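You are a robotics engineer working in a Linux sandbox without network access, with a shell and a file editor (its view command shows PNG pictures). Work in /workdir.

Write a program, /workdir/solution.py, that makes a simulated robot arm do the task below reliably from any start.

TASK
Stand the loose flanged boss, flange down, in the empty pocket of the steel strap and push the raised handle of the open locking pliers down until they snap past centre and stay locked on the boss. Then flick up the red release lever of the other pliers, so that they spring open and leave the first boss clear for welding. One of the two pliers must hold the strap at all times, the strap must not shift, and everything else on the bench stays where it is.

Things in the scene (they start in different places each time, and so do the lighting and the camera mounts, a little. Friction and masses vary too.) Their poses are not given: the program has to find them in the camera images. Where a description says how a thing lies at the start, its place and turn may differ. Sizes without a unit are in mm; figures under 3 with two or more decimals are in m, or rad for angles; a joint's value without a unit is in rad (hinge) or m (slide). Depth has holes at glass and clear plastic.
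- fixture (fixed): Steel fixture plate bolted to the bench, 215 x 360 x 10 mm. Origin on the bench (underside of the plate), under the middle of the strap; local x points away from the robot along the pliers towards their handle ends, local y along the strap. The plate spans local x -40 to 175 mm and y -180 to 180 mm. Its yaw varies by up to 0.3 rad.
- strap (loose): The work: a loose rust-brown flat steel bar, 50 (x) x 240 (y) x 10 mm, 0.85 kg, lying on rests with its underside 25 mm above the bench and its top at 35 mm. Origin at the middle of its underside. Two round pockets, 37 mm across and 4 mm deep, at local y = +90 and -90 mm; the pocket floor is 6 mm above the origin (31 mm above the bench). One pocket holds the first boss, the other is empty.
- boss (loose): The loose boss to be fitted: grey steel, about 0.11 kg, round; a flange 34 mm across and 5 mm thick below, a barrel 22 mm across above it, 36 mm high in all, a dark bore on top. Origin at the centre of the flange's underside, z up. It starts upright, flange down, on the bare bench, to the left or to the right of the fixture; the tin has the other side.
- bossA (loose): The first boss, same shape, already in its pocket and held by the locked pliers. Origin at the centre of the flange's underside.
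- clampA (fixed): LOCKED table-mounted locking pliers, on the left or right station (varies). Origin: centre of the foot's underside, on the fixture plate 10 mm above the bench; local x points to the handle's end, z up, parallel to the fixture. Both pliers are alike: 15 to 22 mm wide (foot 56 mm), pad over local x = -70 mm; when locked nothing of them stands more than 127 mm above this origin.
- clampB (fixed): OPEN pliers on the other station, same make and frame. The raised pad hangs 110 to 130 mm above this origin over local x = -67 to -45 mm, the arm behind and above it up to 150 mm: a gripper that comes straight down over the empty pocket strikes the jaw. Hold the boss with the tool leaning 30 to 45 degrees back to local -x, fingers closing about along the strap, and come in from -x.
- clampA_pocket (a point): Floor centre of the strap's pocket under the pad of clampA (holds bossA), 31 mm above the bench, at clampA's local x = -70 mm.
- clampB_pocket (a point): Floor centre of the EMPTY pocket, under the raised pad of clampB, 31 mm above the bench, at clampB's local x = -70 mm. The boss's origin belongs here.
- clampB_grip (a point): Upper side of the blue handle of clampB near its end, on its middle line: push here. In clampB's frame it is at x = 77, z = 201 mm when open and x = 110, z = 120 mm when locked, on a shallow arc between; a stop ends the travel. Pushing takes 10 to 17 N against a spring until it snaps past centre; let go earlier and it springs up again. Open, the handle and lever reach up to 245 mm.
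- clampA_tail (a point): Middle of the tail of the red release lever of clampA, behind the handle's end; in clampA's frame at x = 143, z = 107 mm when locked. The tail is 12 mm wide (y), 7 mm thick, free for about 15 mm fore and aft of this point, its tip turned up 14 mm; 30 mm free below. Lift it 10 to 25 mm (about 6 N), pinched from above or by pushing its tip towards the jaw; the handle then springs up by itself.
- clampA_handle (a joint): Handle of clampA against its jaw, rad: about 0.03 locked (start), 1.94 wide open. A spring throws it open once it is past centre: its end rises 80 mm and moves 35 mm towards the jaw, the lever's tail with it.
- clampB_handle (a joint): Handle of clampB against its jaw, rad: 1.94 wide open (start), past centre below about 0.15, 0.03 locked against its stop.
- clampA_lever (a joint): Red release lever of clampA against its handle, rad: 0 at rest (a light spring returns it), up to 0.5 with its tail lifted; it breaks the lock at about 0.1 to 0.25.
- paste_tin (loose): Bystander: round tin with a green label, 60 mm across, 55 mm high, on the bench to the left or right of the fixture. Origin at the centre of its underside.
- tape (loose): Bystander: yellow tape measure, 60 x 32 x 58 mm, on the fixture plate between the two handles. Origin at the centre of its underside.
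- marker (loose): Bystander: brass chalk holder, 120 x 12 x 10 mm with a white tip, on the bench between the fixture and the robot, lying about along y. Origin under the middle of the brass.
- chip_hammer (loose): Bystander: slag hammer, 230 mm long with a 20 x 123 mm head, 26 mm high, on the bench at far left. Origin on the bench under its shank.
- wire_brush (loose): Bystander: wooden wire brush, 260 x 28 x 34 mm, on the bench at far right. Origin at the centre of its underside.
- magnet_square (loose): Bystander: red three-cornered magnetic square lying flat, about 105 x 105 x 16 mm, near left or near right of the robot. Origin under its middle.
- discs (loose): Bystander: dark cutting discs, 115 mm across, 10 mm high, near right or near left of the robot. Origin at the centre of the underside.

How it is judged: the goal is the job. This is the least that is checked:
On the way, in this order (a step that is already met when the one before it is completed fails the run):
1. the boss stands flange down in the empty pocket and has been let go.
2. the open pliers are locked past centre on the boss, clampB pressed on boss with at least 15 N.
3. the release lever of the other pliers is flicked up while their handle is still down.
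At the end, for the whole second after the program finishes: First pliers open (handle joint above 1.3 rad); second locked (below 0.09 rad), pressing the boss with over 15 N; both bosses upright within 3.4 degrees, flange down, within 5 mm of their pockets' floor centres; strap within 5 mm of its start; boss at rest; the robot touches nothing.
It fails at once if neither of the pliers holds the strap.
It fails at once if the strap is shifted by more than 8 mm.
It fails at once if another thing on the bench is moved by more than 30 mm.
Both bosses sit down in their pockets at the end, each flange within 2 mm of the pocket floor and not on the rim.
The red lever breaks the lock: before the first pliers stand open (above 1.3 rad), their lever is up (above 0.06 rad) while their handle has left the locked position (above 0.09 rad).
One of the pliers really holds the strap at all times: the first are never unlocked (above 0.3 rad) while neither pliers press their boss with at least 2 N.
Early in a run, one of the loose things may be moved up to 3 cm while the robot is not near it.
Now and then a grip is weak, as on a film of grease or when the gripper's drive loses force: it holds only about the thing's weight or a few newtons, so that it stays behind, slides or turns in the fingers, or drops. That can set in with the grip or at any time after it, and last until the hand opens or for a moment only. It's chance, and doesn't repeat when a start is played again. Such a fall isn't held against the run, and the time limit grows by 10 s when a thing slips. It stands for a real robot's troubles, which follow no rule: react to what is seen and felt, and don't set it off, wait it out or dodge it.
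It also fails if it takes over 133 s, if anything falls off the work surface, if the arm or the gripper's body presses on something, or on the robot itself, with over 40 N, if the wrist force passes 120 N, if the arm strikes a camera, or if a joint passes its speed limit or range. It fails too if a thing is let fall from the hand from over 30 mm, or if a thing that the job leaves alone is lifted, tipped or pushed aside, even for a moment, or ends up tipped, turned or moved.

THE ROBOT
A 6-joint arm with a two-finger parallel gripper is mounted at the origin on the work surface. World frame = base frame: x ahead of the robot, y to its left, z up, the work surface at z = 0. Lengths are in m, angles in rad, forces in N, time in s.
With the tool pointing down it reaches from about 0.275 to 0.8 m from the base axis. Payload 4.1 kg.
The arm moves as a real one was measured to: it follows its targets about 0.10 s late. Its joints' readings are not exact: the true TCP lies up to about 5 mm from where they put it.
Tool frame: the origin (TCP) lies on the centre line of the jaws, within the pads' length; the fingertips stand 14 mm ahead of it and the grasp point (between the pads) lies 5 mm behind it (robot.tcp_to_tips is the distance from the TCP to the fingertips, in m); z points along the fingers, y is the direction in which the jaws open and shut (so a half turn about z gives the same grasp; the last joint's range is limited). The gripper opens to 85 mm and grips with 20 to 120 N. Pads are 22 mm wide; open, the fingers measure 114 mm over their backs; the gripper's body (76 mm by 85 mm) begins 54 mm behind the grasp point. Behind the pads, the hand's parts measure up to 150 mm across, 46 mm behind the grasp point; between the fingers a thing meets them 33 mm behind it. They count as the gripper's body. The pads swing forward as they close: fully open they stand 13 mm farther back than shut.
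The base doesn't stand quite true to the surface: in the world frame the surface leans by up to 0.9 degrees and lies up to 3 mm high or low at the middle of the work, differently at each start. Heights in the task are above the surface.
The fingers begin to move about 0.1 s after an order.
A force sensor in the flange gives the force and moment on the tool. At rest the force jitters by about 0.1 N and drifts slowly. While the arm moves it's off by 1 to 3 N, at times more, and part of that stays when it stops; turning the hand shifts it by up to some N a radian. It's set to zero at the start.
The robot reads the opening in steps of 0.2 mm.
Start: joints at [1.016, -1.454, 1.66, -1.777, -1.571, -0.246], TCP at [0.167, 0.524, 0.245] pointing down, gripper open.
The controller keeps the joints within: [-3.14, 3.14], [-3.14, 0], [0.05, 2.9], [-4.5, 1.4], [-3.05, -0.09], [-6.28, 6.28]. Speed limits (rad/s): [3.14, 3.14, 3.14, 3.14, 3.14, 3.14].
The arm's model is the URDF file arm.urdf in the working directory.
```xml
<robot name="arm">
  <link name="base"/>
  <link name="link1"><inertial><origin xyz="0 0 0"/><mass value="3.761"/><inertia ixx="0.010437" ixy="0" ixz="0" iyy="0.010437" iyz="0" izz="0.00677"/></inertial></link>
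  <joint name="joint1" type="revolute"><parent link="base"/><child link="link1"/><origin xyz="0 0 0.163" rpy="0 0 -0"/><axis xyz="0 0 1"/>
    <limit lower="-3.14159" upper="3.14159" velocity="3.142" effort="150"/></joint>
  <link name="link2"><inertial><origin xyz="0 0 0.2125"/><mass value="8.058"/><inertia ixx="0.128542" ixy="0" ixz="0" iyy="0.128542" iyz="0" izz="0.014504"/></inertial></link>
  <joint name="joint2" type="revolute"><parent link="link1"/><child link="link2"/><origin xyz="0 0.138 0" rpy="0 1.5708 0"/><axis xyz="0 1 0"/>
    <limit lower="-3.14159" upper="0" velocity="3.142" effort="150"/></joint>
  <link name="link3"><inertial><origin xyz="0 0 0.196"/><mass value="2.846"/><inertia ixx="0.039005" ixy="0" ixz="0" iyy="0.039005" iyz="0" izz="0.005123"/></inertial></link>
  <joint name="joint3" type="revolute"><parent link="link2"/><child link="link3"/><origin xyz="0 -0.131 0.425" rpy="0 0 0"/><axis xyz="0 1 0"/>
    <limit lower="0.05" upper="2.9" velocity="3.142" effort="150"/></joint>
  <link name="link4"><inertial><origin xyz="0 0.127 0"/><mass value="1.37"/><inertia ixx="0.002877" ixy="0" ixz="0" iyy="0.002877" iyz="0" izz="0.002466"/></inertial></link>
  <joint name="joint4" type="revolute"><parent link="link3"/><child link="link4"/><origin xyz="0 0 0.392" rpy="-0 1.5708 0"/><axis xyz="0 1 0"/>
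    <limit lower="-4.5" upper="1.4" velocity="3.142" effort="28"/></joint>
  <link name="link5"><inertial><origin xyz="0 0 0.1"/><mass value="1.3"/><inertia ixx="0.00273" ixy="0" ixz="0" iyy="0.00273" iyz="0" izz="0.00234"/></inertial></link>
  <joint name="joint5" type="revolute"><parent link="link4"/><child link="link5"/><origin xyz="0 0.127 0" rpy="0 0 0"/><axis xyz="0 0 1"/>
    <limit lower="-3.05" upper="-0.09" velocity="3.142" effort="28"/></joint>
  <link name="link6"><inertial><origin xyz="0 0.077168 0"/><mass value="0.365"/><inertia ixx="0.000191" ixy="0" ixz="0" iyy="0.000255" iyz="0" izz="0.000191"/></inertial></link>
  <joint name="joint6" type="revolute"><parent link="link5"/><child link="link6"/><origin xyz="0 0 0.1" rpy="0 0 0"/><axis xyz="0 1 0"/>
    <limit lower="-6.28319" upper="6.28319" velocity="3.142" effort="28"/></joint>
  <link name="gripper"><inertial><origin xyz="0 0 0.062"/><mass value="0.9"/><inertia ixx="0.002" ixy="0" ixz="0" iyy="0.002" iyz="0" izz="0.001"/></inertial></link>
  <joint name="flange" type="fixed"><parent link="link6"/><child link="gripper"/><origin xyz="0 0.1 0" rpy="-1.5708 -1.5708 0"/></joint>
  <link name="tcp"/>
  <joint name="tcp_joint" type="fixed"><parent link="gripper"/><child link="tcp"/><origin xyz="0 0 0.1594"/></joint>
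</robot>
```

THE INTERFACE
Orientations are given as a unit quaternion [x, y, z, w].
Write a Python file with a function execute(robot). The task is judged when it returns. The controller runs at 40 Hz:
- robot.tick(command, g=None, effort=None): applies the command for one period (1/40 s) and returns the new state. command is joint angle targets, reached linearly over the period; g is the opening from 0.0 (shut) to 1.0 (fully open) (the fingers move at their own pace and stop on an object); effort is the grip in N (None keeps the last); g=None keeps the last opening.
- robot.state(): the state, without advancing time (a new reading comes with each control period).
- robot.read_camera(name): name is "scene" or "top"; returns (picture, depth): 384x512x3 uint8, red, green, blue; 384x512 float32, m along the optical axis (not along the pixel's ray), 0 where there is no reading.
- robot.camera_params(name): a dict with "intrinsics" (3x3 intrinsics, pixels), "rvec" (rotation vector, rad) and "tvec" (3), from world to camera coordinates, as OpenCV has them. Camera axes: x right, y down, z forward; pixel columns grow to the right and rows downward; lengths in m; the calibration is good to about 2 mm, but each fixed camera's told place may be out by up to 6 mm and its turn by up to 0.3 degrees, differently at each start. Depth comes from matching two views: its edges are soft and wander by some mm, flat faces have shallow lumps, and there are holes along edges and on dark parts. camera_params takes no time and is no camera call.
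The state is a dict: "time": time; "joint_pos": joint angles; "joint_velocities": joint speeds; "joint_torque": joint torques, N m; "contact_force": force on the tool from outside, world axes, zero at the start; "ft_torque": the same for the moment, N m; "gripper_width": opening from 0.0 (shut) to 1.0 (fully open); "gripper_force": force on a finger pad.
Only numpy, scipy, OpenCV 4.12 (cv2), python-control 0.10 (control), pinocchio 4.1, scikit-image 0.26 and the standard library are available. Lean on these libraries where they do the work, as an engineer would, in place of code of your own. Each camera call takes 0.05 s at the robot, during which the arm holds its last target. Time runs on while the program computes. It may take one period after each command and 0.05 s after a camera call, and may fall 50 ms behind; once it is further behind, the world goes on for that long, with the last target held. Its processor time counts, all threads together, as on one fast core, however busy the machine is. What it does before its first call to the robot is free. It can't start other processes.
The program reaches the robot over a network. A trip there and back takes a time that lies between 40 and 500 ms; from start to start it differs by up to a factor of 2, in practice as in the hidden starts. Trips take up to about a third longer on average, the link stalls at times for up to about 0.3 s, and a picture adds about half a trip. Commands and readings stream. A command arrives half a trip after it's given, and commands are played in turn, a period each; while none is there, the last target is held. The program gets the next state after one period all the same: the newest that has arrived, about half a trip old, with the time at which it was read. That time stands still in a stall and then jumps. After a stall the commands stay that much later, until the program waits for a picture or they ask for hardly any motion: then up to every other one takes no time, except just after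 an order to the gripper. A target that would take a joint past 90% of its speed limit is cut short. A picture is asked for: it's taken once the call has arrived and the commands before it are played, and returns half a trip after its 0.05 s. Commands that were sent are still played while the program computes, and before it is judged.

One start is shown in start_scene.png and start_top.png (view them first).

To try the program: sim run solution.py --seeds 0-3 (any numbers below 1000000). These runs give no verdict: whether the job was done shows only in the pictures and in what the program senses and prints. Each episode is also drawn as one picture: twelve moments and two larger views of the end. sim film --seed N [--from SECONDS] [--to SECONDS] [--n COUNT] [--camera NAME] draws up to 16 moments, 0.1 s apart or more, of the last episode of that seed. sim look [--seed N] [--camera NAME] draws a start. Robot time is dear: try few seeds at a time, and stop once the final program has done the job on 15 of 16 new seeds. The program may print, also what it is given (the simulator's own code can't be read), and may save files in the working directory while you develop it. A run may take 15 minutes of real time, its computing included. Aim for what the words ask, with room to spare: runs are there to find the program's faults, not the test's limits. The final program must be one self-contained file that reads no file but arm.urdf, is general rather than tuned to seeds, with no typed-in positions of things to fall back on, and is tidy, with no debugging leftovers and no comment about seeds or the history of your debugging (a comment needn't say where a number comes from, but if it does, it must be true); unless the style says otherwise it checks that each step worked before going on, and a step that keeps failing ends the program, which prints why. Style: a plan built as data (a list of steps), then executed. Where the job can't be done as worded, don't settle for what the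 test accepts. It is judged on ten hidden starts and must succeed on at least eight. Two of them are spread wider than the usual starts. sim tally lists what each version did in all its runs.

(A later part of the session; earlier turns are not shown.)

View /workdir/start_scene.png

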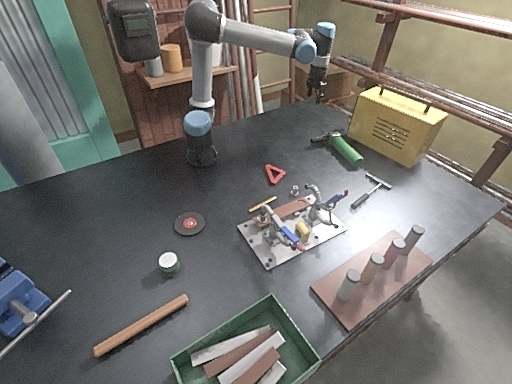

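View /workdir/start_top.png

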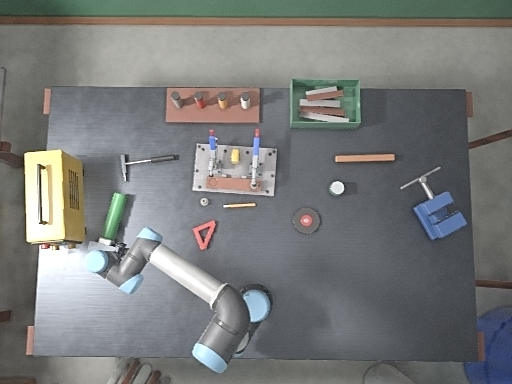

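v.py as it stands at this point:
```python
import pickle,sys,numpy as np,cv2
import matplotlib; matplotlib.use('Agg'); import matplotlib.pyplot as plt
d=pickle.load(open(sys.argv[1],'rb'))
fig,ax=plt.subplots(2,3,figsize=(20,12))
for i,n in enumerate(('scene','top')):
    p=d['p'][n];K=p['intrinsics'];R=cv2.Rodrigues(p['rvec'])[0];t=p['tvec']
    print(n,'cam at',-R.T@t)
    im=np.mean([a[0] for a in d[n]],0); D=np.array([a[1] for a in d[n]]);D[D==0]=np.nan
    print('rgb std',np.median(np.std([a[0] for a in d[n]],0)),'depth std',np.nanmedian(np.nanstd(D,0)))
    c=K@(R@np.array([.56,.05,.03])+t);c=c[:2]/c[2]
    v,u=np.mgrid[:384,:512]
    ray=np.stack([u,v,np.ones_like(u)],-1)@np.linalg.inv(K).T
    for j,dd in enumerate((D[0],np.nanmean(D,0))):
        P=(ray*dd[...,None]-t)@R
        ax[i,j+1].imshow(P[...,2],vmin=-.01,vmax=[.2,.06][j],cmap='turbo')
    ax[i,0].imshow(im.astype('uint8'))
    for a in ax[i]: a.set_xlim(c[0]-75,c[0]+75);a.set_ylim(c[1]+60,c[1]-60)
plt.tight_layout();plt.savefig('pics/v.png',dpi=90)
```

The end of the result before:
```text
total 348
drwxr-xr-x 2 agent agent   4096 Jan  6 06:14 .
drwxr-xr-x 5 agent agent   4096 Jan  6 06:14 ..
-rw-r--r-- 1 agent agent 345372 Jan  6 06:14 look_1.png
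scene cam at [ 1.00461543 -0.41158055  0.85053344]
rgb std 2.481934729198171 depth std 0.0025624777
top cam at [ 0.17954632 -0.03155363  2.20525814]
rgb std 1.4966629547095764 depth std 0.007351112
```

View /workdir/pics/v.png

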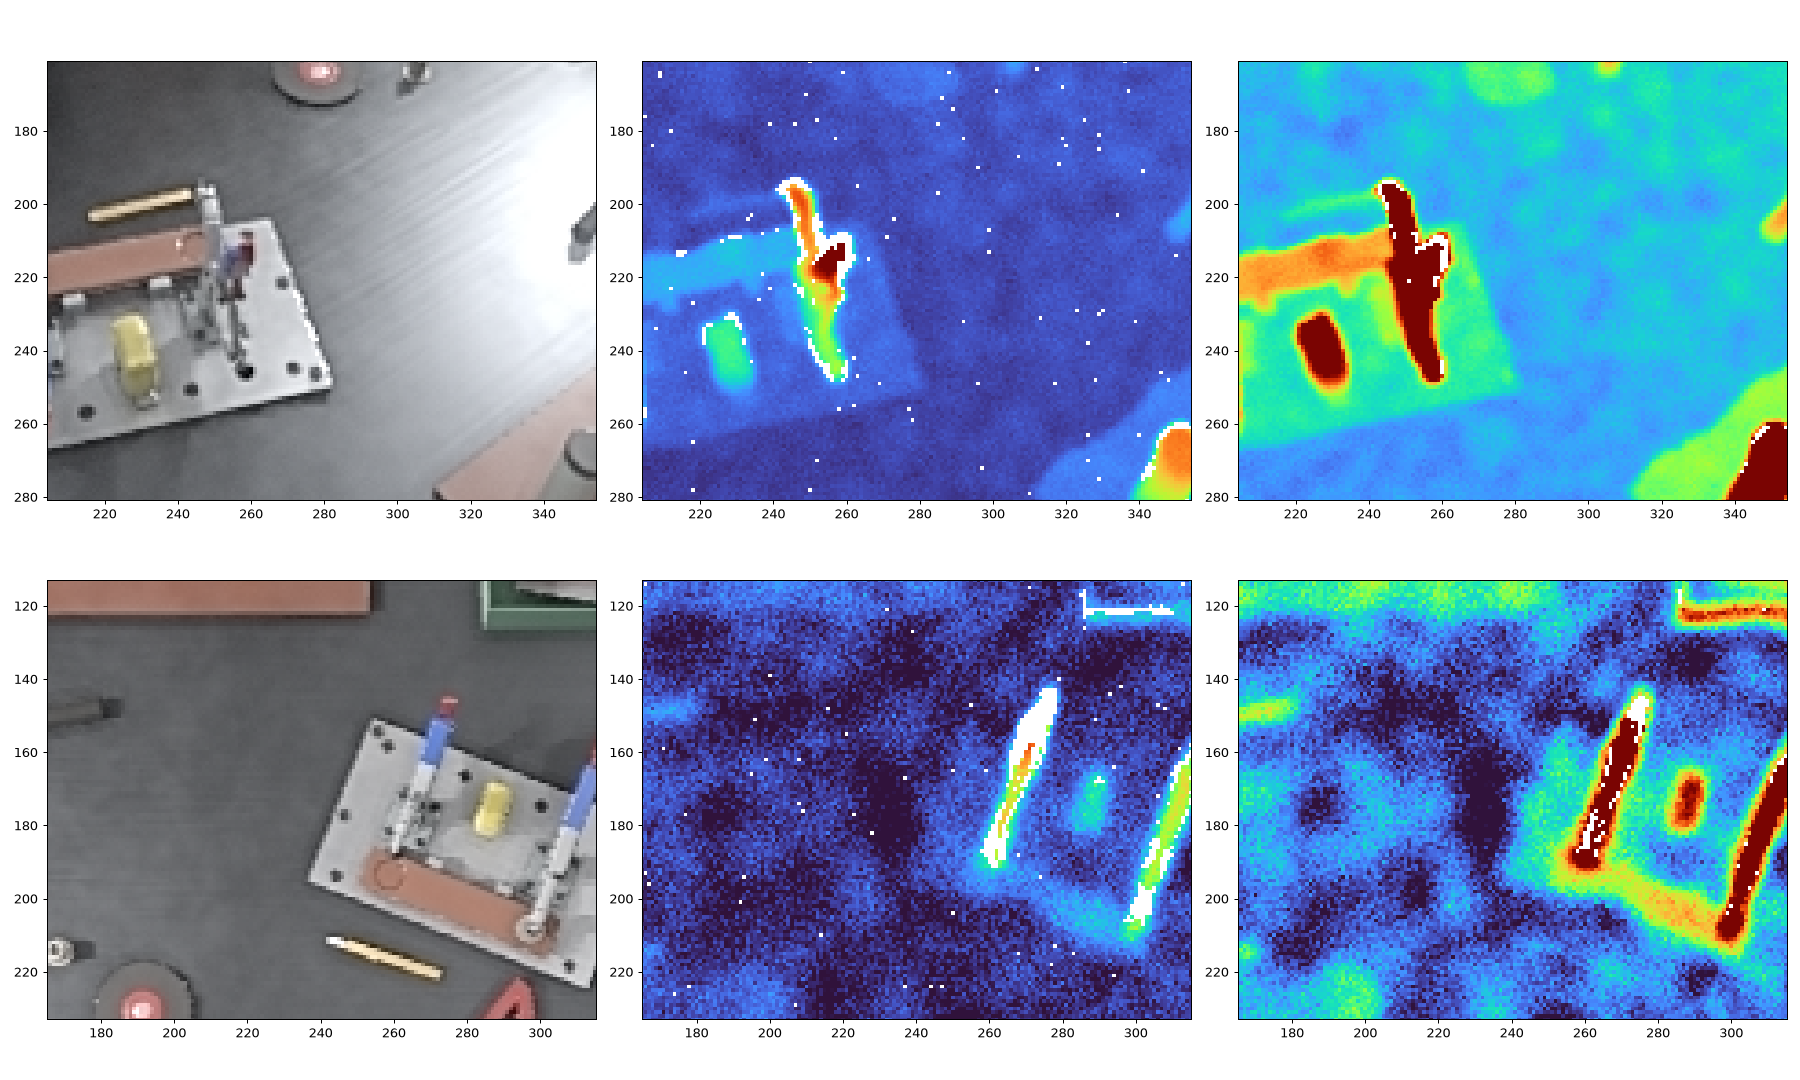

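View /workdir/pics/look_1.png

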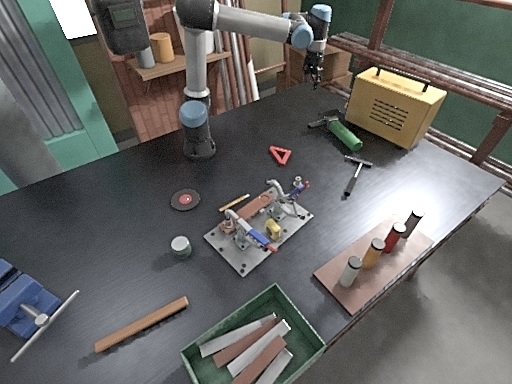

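```bash
cd /workdir; mkdir -p looks; time (for s in $(seq 2 17); do for c in top scene; do f=$(sim look --seed $s --camera $c | awk '{print $2}'); cp $f looks/${c}_$s.png; done; done); python -c "
import cv2,numpy as np
for c,(a,b,cc,d) in (('top',(100,270,140,380)),('scene',(140,310,150,390))):
    ims=[cv2.resize(cv2.imread(f'looks/{c}_{s}.png')[a:b,cc:d],None,fx=2,fy=2,interpolation=cv2.INTER_CUBIC) for s in range(2,18)]
    cv2.imwrite(f'pics/m_{c}.png',np.vstack([np.hstack(ims[i:i+4]) for i in range(0,16,4)]))
"; sim film --seed 0 --n 1
```

View /workdir/pics/m_top.png

View /workdir/pics/m_scene.png

```text
picture: /workdir/pics/part_0_0.png

real	2m5.467s
user	0m2.224s
sys	0m1.267s
```

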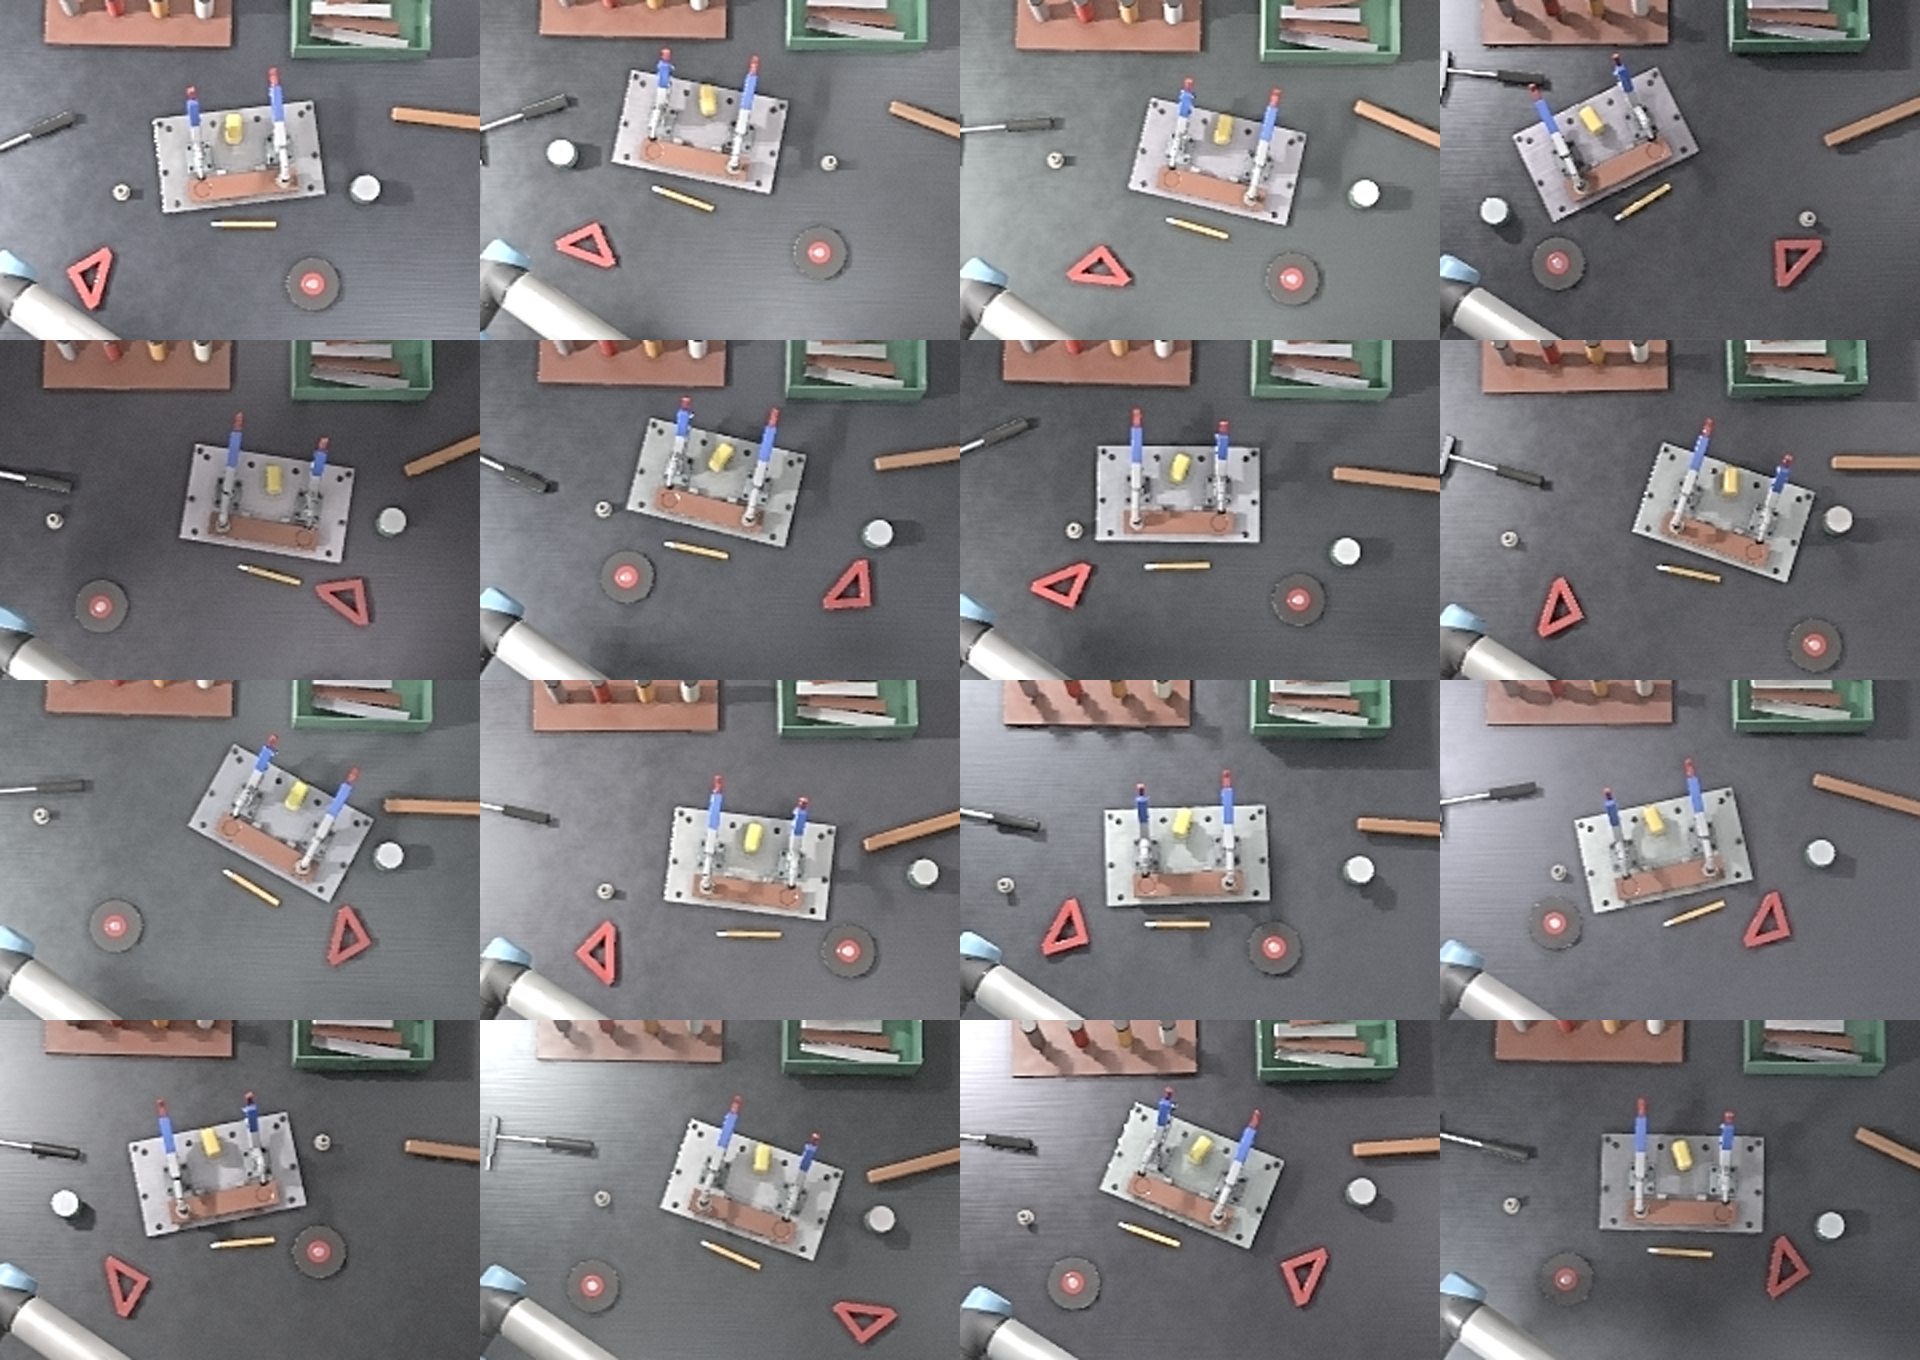

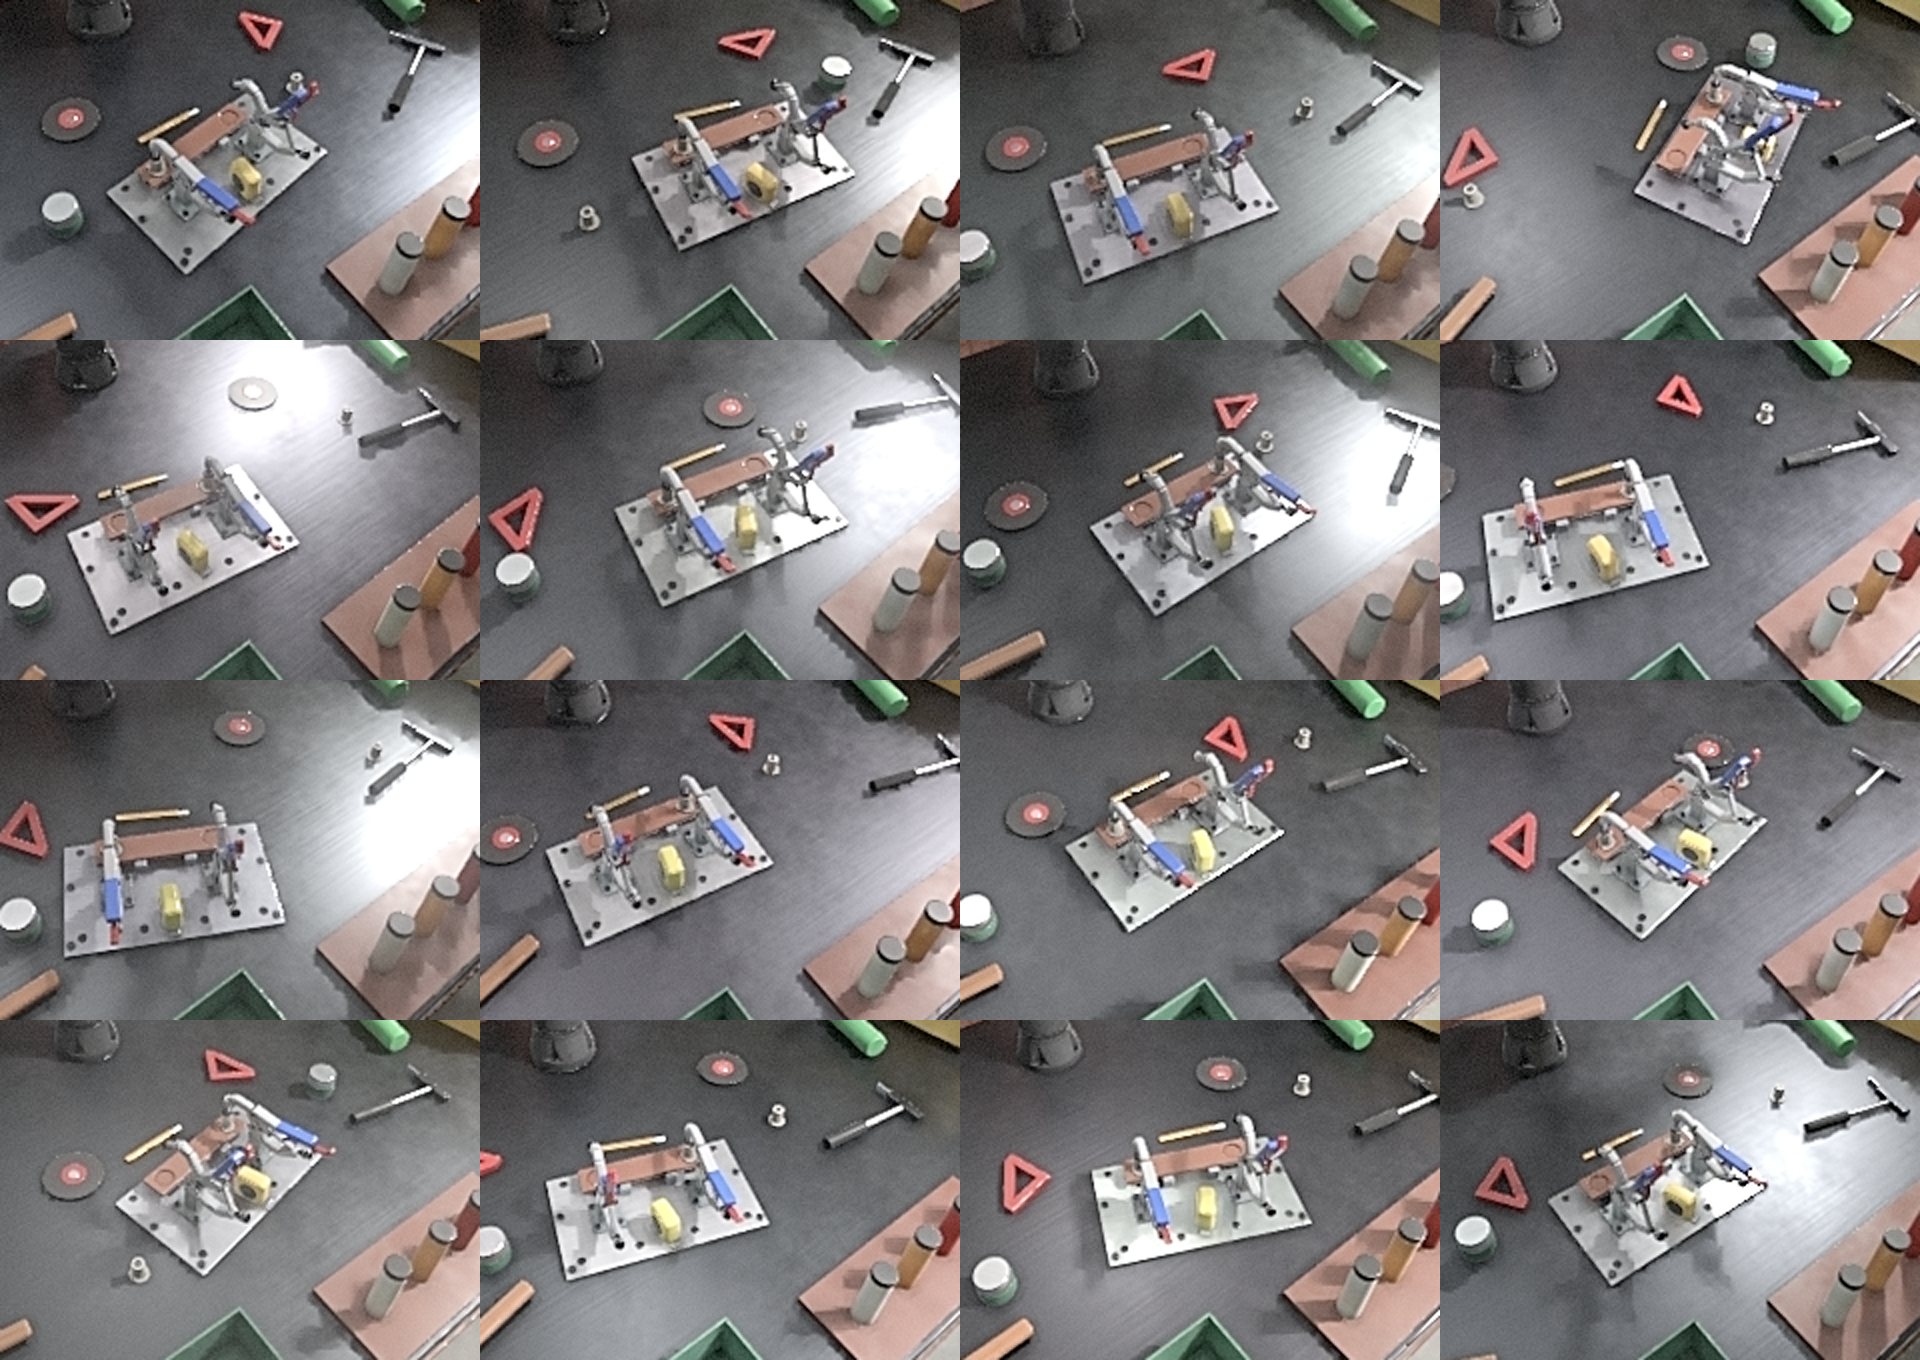

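```bash
cd /workdir; cat > vis.py <<'E'
import cv2, numpy as np
from scipy import ndimage, optimize
def frame(origin, normal, yaw):
    z=normal/np.linalg.norm(normal); y=np.cross(z,[np.cos(yaw),np.sin(yaw),0]); y/=np.linalg.norm(y)
    T=np.eye(4); T[:3,:3]=np.c_[np.cross(y,z),y,z]; T[:3,3]=origin; return T
def apply(T,p): return np.asarray(p)@T[:3,:3].T+T[:3,3]
def planar(x,y,yaw): return frame([x,y,0],np.array([0,0,1.]),yaw)
class Camera:
    def __init__(s,p,shots):
        s.K=p['intrinsics']; s.T=np.eye(4); s.T[:3,:3]=cv2.Rodrigues(p['rvec'])[0]; s.T[:3,3]=p['tvec']; s.told=s.T.copy()
        s.rgb=np.mean([a[0] for a in shots],0,dtype=np.float32); D=np.array([a[1] for a in shots]); s.depth=D.sum(0)/np.maximum((D>0).sum(0),1)
    def cloud(s):
        v,u=np.nonzero(s.depth); r=np.c_[u,v,np.ones(len(u))]@np.linalg.inv(s.K).T
        return apply(np.linalg.inv(s.T),r*s.depth[v,u,None])
    def pix(s,p):
        c=apply(s.T,p)@s.K.T; return c[...,:2]/c[...,2:]
    def colour(s,p): return cv2.remap(s.rgb,s.pix(p).astype(np.float32),None,cv2.INTER_CUBIC,borderMode=cv2.BORDER_REPLICATE)
    def level(s):
        P=s.cloud(); P=P[(abs(P[:,0]-.45)<.3)&(abs(P[:,1])<.55)&(abs(P[:,2])<.04)][::3]
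        A=np.c_[P[:,:2],np.ones(len(P))]
        c=optimize.least_squares(lambda c:A@c-P[:,2],np.zeros(3),lambda c:A.copy(),loss='cauchy',f_scale=.003).x
        s.T=s.T@frame([0,0,c[2]],np.array([-c[0],-c[1],1]),0); return c
def grid(xs,ys,z):
    return np.stack(np.broadcast_arrays(xs[:,None],ys[None,:],z),-1)
def coarse(cam):
    st=.004; xs=np.arange(.1,1.0,st); ys=np.arange(-.6,.6,st)
    im=cam.colour(grid(xs,ys,.02)); g=np.log(np.maximum(im.mean(2),5)); r=np.clip((im[...,0]-im[...,1:].mean(2))/(im.sum(2)+10),0,.15)
    k=np.arange(-65,66)*st; G=grid(k,k,0); best=(-9,)
    for yaw in np.arange(-.72,.73,.04):
        x,y,_=np.moveaxis(apply(planar(0,0,-yaw),G),-1,0)
        plate=((abs(x-.0675)<.1075)&(abs(y)<.18)).astype('f'); strap=((abs(x)<.025)&(abs(y)<.12)).astype('f')
        sc=0
        for f,t,w in ((g,plate,1),(r,strap,5)):
            t=t-cv2.GaussianBlur(t,(0,0),4); sc=sc+w*cv2.matchTemplate(f,t/abs(t).sum(),cv2.TM_CCORR)
        _,m,_,(j,i)=cv2.minMaxLoc(sc); best=max(best,(m,xs[i+65],ys[j+65],yaw))
    cam.T=cam.T@planar(*best[1:]); return best
def refine(cam,box,z,feat,reach):
    x0,x1,y0,y1=box; C=np.array([[x0,y0,z],[x1,y0,z],[x1,y1,z],[x0,y1,z]]); P=[];N=[]
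    for a,b in zip(C,np.roll(C,-1,0)):
        L=np.linalg.norm(b-a); d=(b-a)/L
        for t in np.arange(.008,L-.007,.003): P.append(a+d*t); N.append([d[1],-d[0],0])
    P=np.array(P);N=np.array(N); o=np.arange(-reach,reach,.00025)
    prof=feat(cam.colour(P[:,None]+N[:,None]*o[:,None])); gr=-ndimage.gaussian_filter1d(prof,6,axis=1,order=1)
    e=o[gr.argmax(1)]; A=np.c_[N[:,:2],np.cross(P,N)[:,2],np.ones(len(P))]
    r=optimize.least_squares(lambda c:A@c-e,np.zeros(4),loss='cauchy',f_scale=.001)
    cam.T=cam.T@planar(*r.x[:3]); return r.x.round(4),np.mean(abs(r.fun)<.0015)
grey=lambda im:im.mean(-1)
rust=lambda im:(im[...,0]-im[...,1:].mean(-1))/(im.sum(-1)+10)
if __name__=='__main__':
  import pickle,glob,time
  import matplotlib; matplotlib.use('Agg'); import matplotlib.pyplot as plt
  fig,ax=plt.subplots(3,2,figsize=(20,17))
  for i,f in enumerate(sorted(glob.glob('data/cap*'))):
    d=pickle.load(open(f,'rb')); top,sc=[Camera(d['p'][n],d[n]) for n in('top','scene')]
    t=time.time();print(top.level(),sc.level()); print(coarse(top))
    for r in(.012,.006): print(refine(top,(-.04,.175,-.18,.18),.01,grey,r))
    F=np.linalg.inv(top.told)@top.T; sc.T=sc.T@planar(*F[:2,3],np.arctan2(F[1,0],F[0,0]))
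    for r in(.024,.01): print(refine(sc,(-.025,.025,-.12,.12),.032,rust,r))
    for r in(.008,.006): print(refine(sc,(-.04,.175,-.18,.18),.01,grey,r))
    for c in(top,sc):
        F=np.linalg.inv(c.told)@c.T; print('F',F[:3,3].round(4),np.arctan2(F[1,0],F[0,0]),time.time()-t)
    ax[0,i].imshow(top.colour(grid(np.arange(-.12,.26,.001),np.arange(-.25,.25,.001),.035)).clip(0,255).astype('uint8'),origin='lower',extent=(-250,250,-120,260))
    ax[1,i].imshow(sc.colour(grid(np.arange(-.12,.26,.001),np.arange(-.25,.25,.001),.035)).clip(0,255).astype('uint8'),origin='lower',extent=(-250,250,-120,260))
    for a in ax[:2,i]:
        for y in(-90,90): a.add_patch(plt.Circle((y,0),18.5,fill=False,color='c',lw=.5))
        a.add_patch(plt.Rectangle((-120,-25),240,50,fill=False,color='c',lw=.5))
    P=sc.cloud()*1000
    for y,c in((90,'r'),(-90,'b')):
        Q=P[(abs(P[:,1]-y)<15)&(P[:,0]>-60)&(P[:,0]<260)]; ax[2,i].plot(Q[:,0],Q[:,2],c+'.')
    ax[2,i].set_aspect(1);ax[2,i].grid()
  plt.tight_layout();plt.savefig('pics/v.png',dpi=90)
E
python vis.py
```

View /workdir/pics/v.png

View /workdir/pics/part_0_0.png

```text
[-0.00033549  0.01009791 -0.00102594] [-0.00465912  0.01164977  0.00862078]
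(0.4625793695449829, np.float64(0.4320000000000003), np.float64(-0.11599999999999955), np.float64(-0.35999999999999965))
(array([ 0.0024,  0.0019, -0.0194,  0.0001]), np.float64(0.9587912087912088))
(array([ 0.    , -0.    , -0.0002,  0.0001]), np.float64(0.9532967032967034))
(array([-0.0129,  0.0032, -0.0027,  0.0071]), np.float64(0.5229885057471264))
(array([ 0.    , -0.0002, -0.0024,  0.0066]), np.float64(0.6666666666666666))
(array([ 0.001 , -0.0025,  0.0033,  0.0038]), np.float64(0.6758241758241759))
(array([ 0.003 , -0.0035,  0.0011,  0.0005]), np.float64(0.7554945054945055))
F [ 0.4349 -0.1151 -0.0023] -0.37959228847663357 0.8191220760345459
F [ 0.4255 -0.1146  0.0053] -0.3801600613264294 0.8194789886474609
[-0.01623945  0.0069857   0.0081297 ] [-0.01133297  0.0011773   0.00406664]
(0.3701087236404419, np.float64(0.4480000000000003), np.float64(0.1560000000000007), np.float64(0.400000000000001))
(array([ 0.0009,  0.0022, -0.0013, -0.0005]), np.float64(0.9120879120879121))
(array([ 0.    , -0.    ,  0.    , -0.0005]), np.float64(0.9258241758241759))
(array([-0.0024, -0.0158, -0.0037,  0.0045]), np.float64(0.42528735632183906))
(array([-0.0011, -0.0018,  0.004 ,  0.003 ]), np.float64(0.6206896551724138))
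(array([ 0.0061, -0.0007, -0.001 ,  0.    ]), np.float64(0.8681318681318682))
(array([ 0.0022,  0.0003, -0.0034,  0.0001]), np.float64(0.8681318681318682))
F [0.4479 0.1584 0.002 ] 0.39883375774053276 0.6357924938201904
F [ 0.4594  0.1437 -0.001 ] 0.39478781458505774 0.6360852718353271
```

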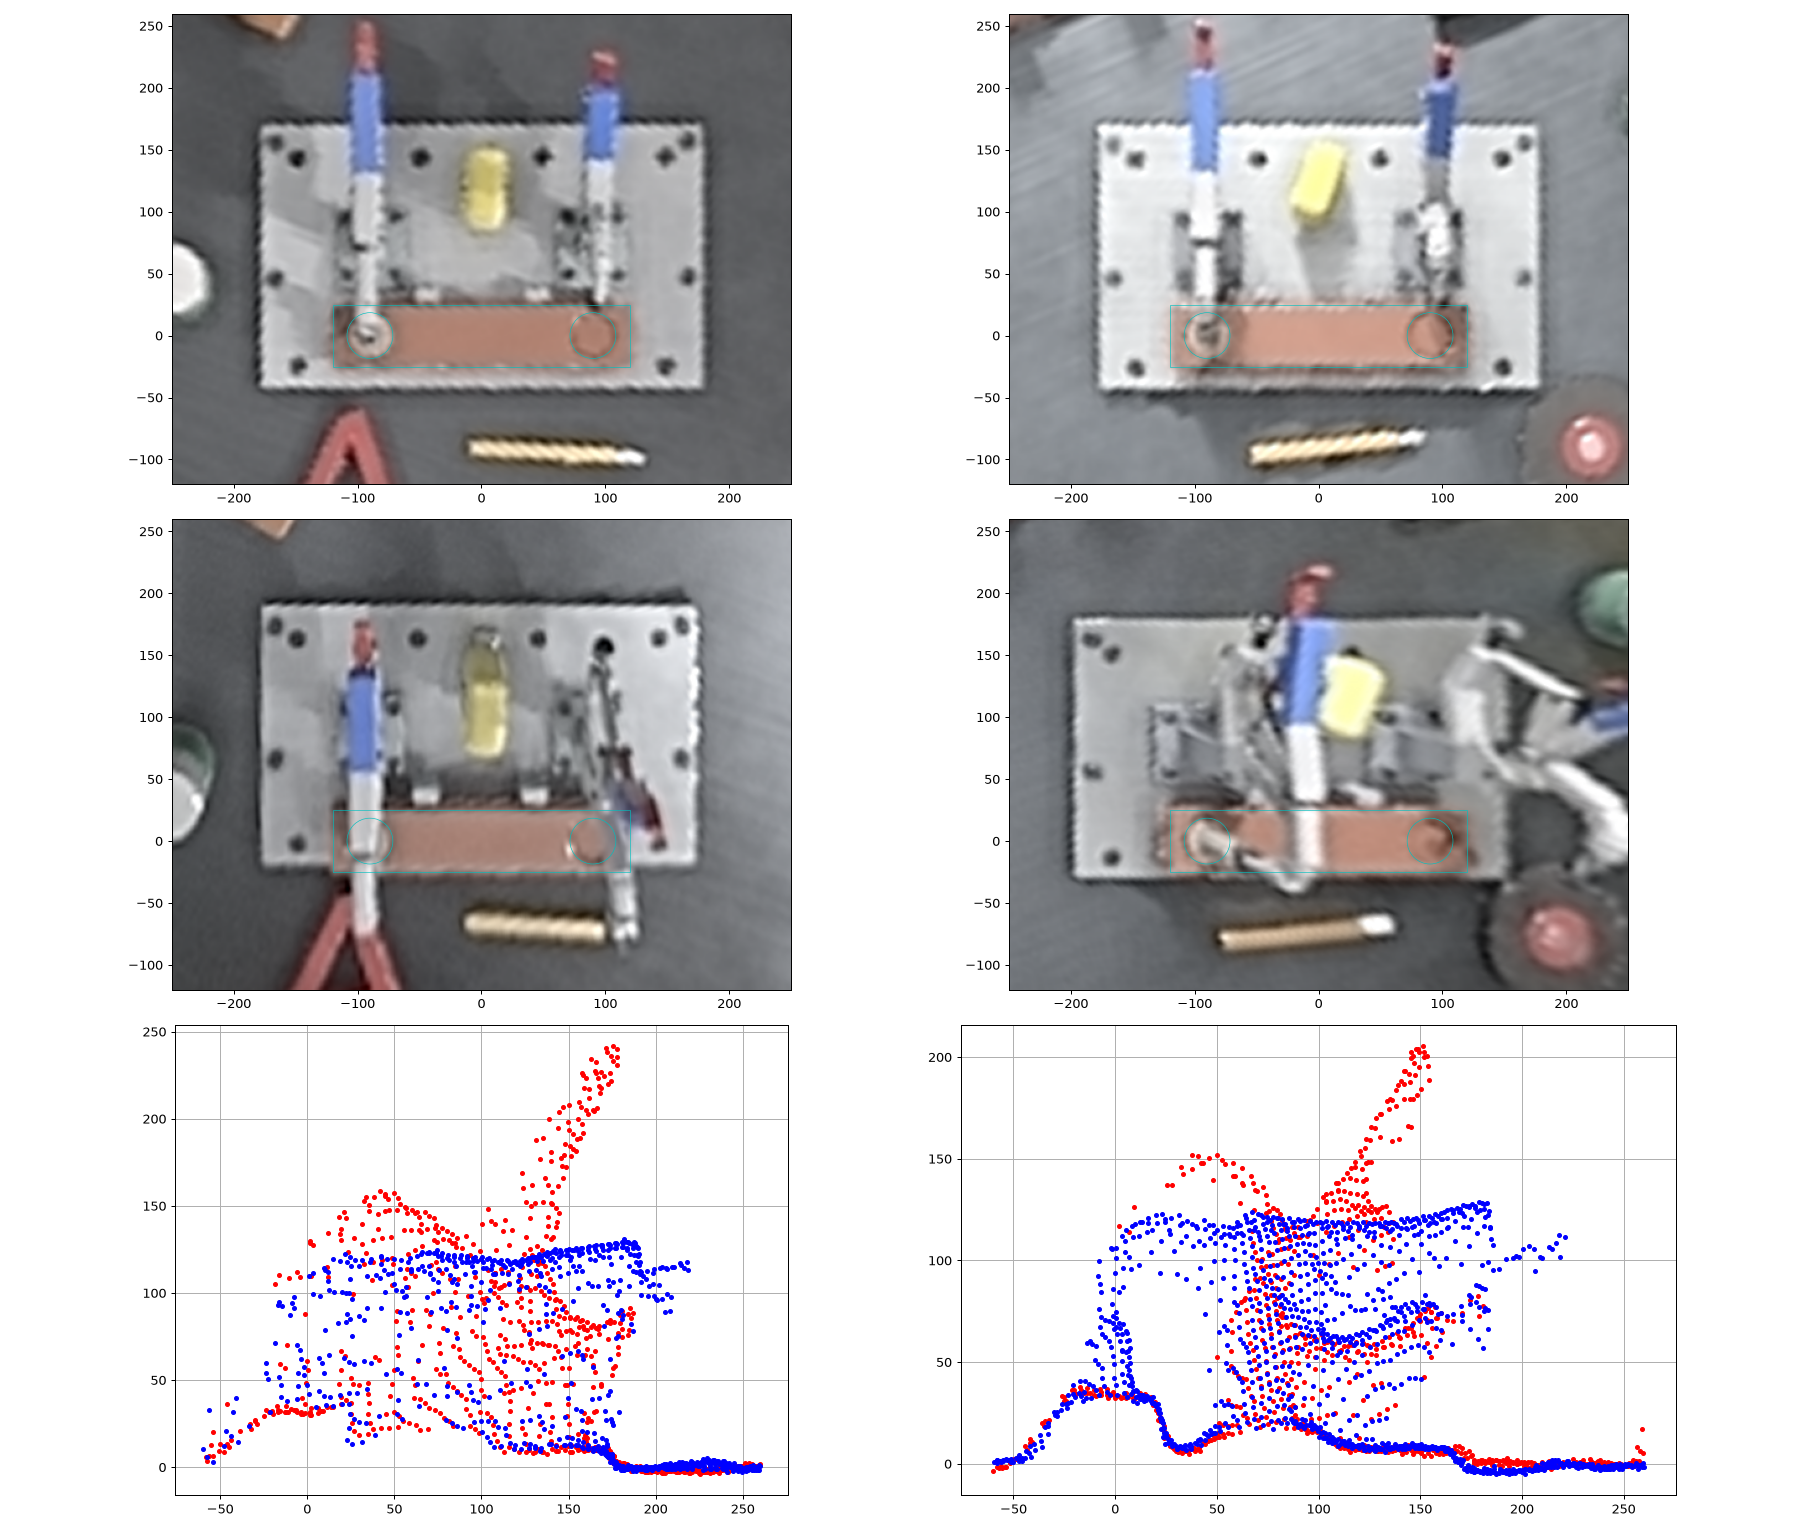

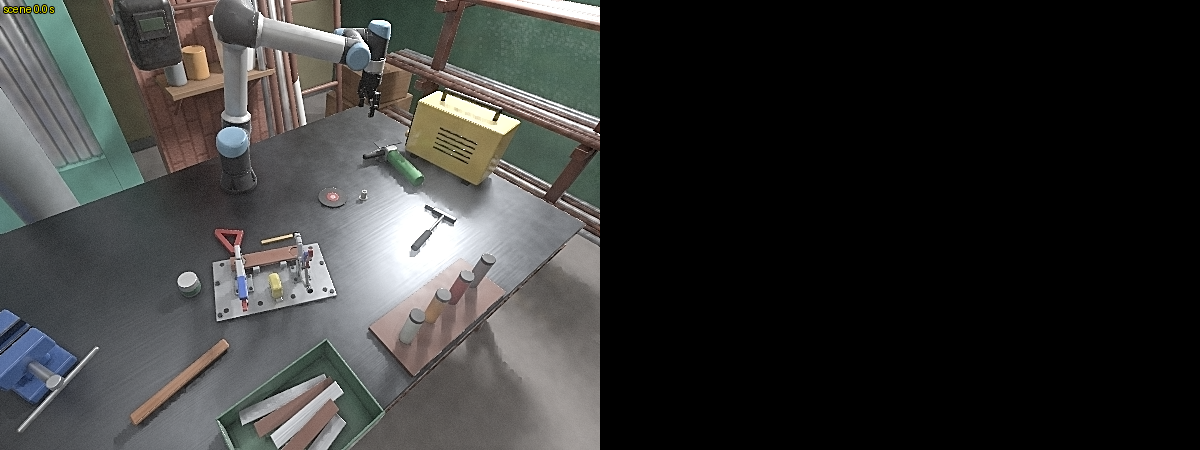

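```bash
cd /workdir; cat > kin.py <<'E'
import pinocchio as pin, numpy as np
from scipy.spatial.transform import Rotation as Ro
m=pin.buildModelFromUrdf('arm.urdf');d=m.createData();fid=m.getFrameId('tcp')
q0=np.array([1.016,-1.454,1.66,-1.777,-1.571,-0.246])
def fk(q): pin.framesForwardKinematics(m,d,q); return d.oMf[fid].copy()
def ik(p,R,q):
    for i in range(200):
        T=fk(q); e=np.r_[p-T.translation,pin.log3(R@T.rotation.T)]
        if np.linalg.norm(e)<1e-6: return q
        J=pin.computeFrameJacobian(m,d,q,fid,pin.LOCAL_WORLD_ALIGNED); dq=np.linalg.solve(J.T@J+1e-5*np.eye(6),J.T@e); q=q+dq*min(1,.15/abs(dq).max())
    return q*np.nan
caps=[(0,(0,0,0),(0,0,.06),.076),(1,(0,0,-.1),(0,0,.02),.06),(2,(0,-.1,0),(0,.02,0),.06),(2,(0,0,0),(0,0,.4),.05),(3,(0,0,.01),(0,0,.39),.038),(3,(0,-.01,.392),(0,.05,.392),.04),(4,(0,-.02,0),(0,.12,0),.04),(5,(0,0,-.02),(0,0,.1),.04),(5,(0,-.02,.1),(0,.06,.1),.04),(6,(0,.08,0),(0,.17,0),.043)]
def selfd(q):
    fk(q); t=np.linspace(0,1,15)[:,None]; S=[(j,(np.array(a)*(1-t)+np.array(b)*t)@d.oMi[j].rotation.T+d.oMi[j].translation,r) for j,a,b,r in caps]
    o=min((np.linalg.norm(A[:,None]-B,axis=2).min()-r-s,a,b) for a,(i,A,r) in enumerate(S) for b,(j,B,s) in enumerate(S) if j>i+1 and i<3 and j>2)
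    return round(o[0],3),o[1:],round(min(A[:,2].min()-r for j,A,r in S if 2<j<6),3)
if __name__=='__main__':
  print(fk(q0))
  for flip in(0,):
   D=np.diag([-1,1,-1.]) if flip else np.diag([1,-1,-1.])
   for lean in(32,40):
    for x,y in((.32,0),(.35,0),(.38,0),(.42,0),(.35,.15),(.35,-.15)):
     for yaw in(-.45,0,.45):
      R=Ro.from_euler('ZY',[yaw,-np.radians(lean)]).as_matrix()@D
      q=ik(np.array([x,y,.022]),R,np.array([-.5,-1.7,2.4,-2.6,-1.57,-1.57]))
      print(lean,x,y,yaw,q.round(2),selfd(q))
E
python kin.py; cat > lk.py <<'E'
from vis import *
import pickle,glob
d=pickle.load(open(sorted(glob.glob('data/cap*'))[0],'rb'))
for s in range(2,18):
    c=Camera(d['p']['top'],[(cv2.imread(f'looks/top_{s}.png')[...,::-1],np.zeros((384,512)))]); b=coarse(c); print(s,np.round(b,3),refine(c,(-.04,.175,-.18,.18),.01,grey,.012))
E
python lk.py
```

```text
  R =
   0.303909    0.952701 0.000280042
   0.952701   -0.303909  5.8474e-05
0.000140816 0.000249026          -1
  p = 0.167066  0.52386  0.24554

32 0.32 0 -0.45 [-0.42 -1.39  2.98 -3.72 -1.59  0.03] (np.float64(-0.044), (2, 7), np.float64(0.138))
32 0.32 0 0 [-0.82 -1.72  3.05 -3.3  -1.17 -0.74] (np.float64(-0.071), (3, 7), np.float64(0.151))
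32 0.32 0 0.45 [-1.01 -2.01  2.93 -2.56 -1.02 -1.44] (np.float64(-0.027), (3, 7), np.float64(0.151))
32 0.35 0 -0.45 [-0.35 -1.38  2.88 -3.63 -1.62  0.08] (np.float64(-0.009), (2, 7), np.float64(0.139))
32 0.35 0 0 [-0.68 -1.51  2.95 -3.47 -1.23 -0.6 ] (np.float64(-0.037), (2, 7), np.float64(0.15))
32 0.35 0 0.45 [-0.87 -1.74  2.88 -2.86 -1.03 -1.28] (np.float64(-0.007), (3, 7), np.float64(0.151))
32 0.38 0 -0.45 [-0.31 -1.36  2.8  -3.57 -1.65  0.12] (np.float64(0.025), (2, 7), np.float64(0.139))
32 0.38 0 0 [-0.59 -1.43  2.86 -3.48 -1.27 -0.51] (np.float64(-0.001), (2, 7), np.float64(0.147))
32 0.38 0 0.45 [-0.76 -1.59  2.8  -3.   -1.05 -1.16] (np.float64(0.02), (3, 7), np.float64(0.151))
32 0.42 0 -0.45 [-0.26 -1.31  2.69 -3.49 -1.67  0.16] (np.float64(0.069), (3, 7), np.float64(0.139))
32 0.42 0 0 [-0.49 -1.36  2.75 -3.46 -1.32 -0.43] (np.float64(0.045), (2, 7), np.float64(0.144))
32 0.42 0 0.45 [-0.66 -1.46  2.7  -3.08 -1.08 -1.04] (np.float64(0.059), (3, 7), np.float64(0.151))
32 0.35 0.15 -0.45 [ 0.3  -1.37  2.68 -3.31 -1.94  0.67] (np.float64(0.07), (3, 7), np.float64(0.151))
32 0.35 0.15 0 [ 0.07 -1.36  2.81 -3.58 -1.61  0.06] (np.float64(0.022), (2, 7), np.float64(0.139))
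32 0.35 0.15 0.45 [-0.2  -1.45  2.86 -3.45 -1.24 -0.58] (np.float64(-0.001), (2, 7), np.float64(0.149))
32 0.35 -0.15 -0.45 [-0.96 -1.42  2.86 -3.51 -1.31 -0.44] (np.float64(0.0), (2, 7), np.float64(0.145))
32 0.35 -0.15 0 [-1.16 -1.58  2.81 -3.06 -1.06 -1.09] (np.float64(0.017), (3, 7), np.float64(0.151))
32 0.35 -0.15 0.45 [-1.2  -1.61  2.66 -2.58 -1.01 -1.66] (np.float64(0.071), (3, 7), np.float64(0.151))
40 0.32 0 -0.45 [-0.41 -0.69  3.05 -4.63 -1.6   0.03] (np.float64(-0.071), (3, 8), np.float64(0.104))
40 0.32 0 0 [nan nan nan nan nan nan] (np.float64(nan), (0, 4), np.float64(nan))
40 0.32 0 0.45 [-1.22 -2.19  2.99 -2.29 -0.88 -1.69] (np.float64(-0.047), (1, 5), np.float64(0.135))
40 0.35 0 -0.45 [-0.33 -1.02  2.94 -4.19 -1.65  0.09] (np.float64(-0.025), (2, 7), np.float64(0.104))
40 0.35 0 0 [-0.82 -0.75  3.09 -4.43 -1.08 -0.69] (np.float64(-0.079), (2, 7), np.float64(0.121))
40 0.35 0 0.45 [-1.03 -1.72  2.96 -2.88 -0.88 -1.45] (np.float64(-0.036), (3, 7), np.float64(0.135))
40 0.38 0 -0.45 [-0.28 -1.11  2.85 -4.   -1.68  0.13] (np.float64(0.01), (2, 7), np.float64(0.104))
40 0.38 0 0 [-0.68 -1.1   2.96 -4.   -1.16 -0.55] (np.float64(-0.034), (2, 7), np.float64(0.115))
40 0.38 0 0.45 [-0.9  -1.51  2.89 -3.14 -0.89 -1.28] (np.float64(-0.01), (2, 7), np.float64(0.135))
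40 0.42 0 -0.45 [-0.24 -1.14  2.74 -3.85 -1.71  0.16] (np.float64(0.054), (2, 7), np.float64(0.105))
40 0.42 0 0 [-0.56 -1.16  2.82 -3.85 -1.22 -0.45] (np.float64(0.018), (2, 7), np.float64(0.111))
40 0.42 0 0.45 [-0.76 -1.37  2.78 -3.26 -0.92 -1.12] (np.float64(0.032), (2, 7), np.float64(0.135))
40 0.35 0.15 -0.45 [ 0.37 -1.22  2.7  -3.57 -2.06  0.69] (np.float64(0.063), (2, 7), np.float64(0.121))
40 0.35 0.15 0 [ 0.08 -1.1   2.86 -4.03 -1.63  0.06] (np.float64(0.005), (2, 7), np.float64(0.104))
40 0.35 0.15 0.45 [-0.31 -1.14  2.96 -3.94 -1.11 -0.63] (np.float64(-0.035), (2, 7), np.float64(0.118))
40 0.35 -0.15 -0.45 [-1.05 -1.09  2.95 -4.04 -1.2  -0.48] (np.float64(-0.03), (2, 7), np.float64(0.112))
40 0.35 -0.15 0 [-1.29 -1.47  2.9  -3.23 -0.91 -1.21] (np.float64(-0.016), (2, 7), np.float64(0.135))
40 0.35 -0.15 0.45 [-1.3  -1.58  2.7  -2.54 -0.89 -1.81] (np.float64(0.06), (3, 7), np.float64(0.135))
2 [ 0.446  0.472 -0.04   0.12 ] (array([ 0.0018, -0.0004, -0.0114, -0.0011]), np.float64(0.8873626373626373))
3 [ 0.421  0.532  0.02  -0.2  ] (array([-0.0003,  0.0017, -0.01  , -0.001 ]), np.float64(0.9313186813186813))
4 [ 0.385  0.464 -0.056 -0.24 ] (array([ 0.0016, -0.0025, -0.0019, -0.002 ]), np.float64(0.9423076923076923))
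5 [0.461 0.508 0.1   0.44 ] (array([ 0.0027, -0.0009,  0.0088, -0.0004]), np.float64(0.9175824175824175))
6 [ 0.465  0.456 -0.084 -0.16 ] (array([ 0.0031, -0.0006, -0.008 , -0.0005]), np.float64(0.9587912087912088))
7 [ 0.46   0.508 -0.012 -0.24 ] (array([-0.    ,  0.0004, -0.0095, -0.0006]), np.float64(0.9313186813186813))
8 [0.537 0.48  0.012 0.   ] (array([ 0.0003,  0.0017, -0.0161,  0.    ]), np.float64(0.8104395604395604))
9 [ 0.49   0.44  -0.108 -0.32 ] (array([ 0.0027, -0.0016, -0.0112, -0.0017]), np.float64(0.9010989010989011))
10 [ 0.369  0.512 -0.092 -0.52 ] (array([ 0.0011, -0.0007,  0.0066, -0.0017]), np.float64(0.945054945054945))
11 [ 0.433  0.412 -0.092 -0.12 ] (array([ 0.0021, -0.0003, -0.0115, -0.0017]), np.float64(0.9010989010989011))
12 [ 0.479  0.432 -0.008  0.04 ] (array([ 0.0001,  0.0004, -0.0134, -0.0007]), np.float64(0.9423076923076923))
13 [ 0.381  0.444 -0.012  0.2  ] (array([ 0.0015, -0.0007,  0.0054, -0.0012]), np.float64(0.9340659340659341))
14 [0.455 0.48  0.    0.2  ] (array([ 0.0012,  0.0015, -0.0073, -0.0004]), np.float64(0.9230769230769231))
15 [ 0.416  0.448 -0.08  -0.36 ] (array([ 0.0014, -0.0028,  0.0173, -0.0017]), np.float64(0.9258241758241759))
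16 [ 0.447  0.48   0.008 -0.4  ] (array([ 0.0017,  0.0009,  0.0069, -0.0015]), np.float64(0.9093406593406593))
17 [ 0.416  0.456 -0.036 -0.04 ] (array([ 0.0034, -0.0019,  0.0088, -0.0002]), np.float64(0.8983516483516484))
```

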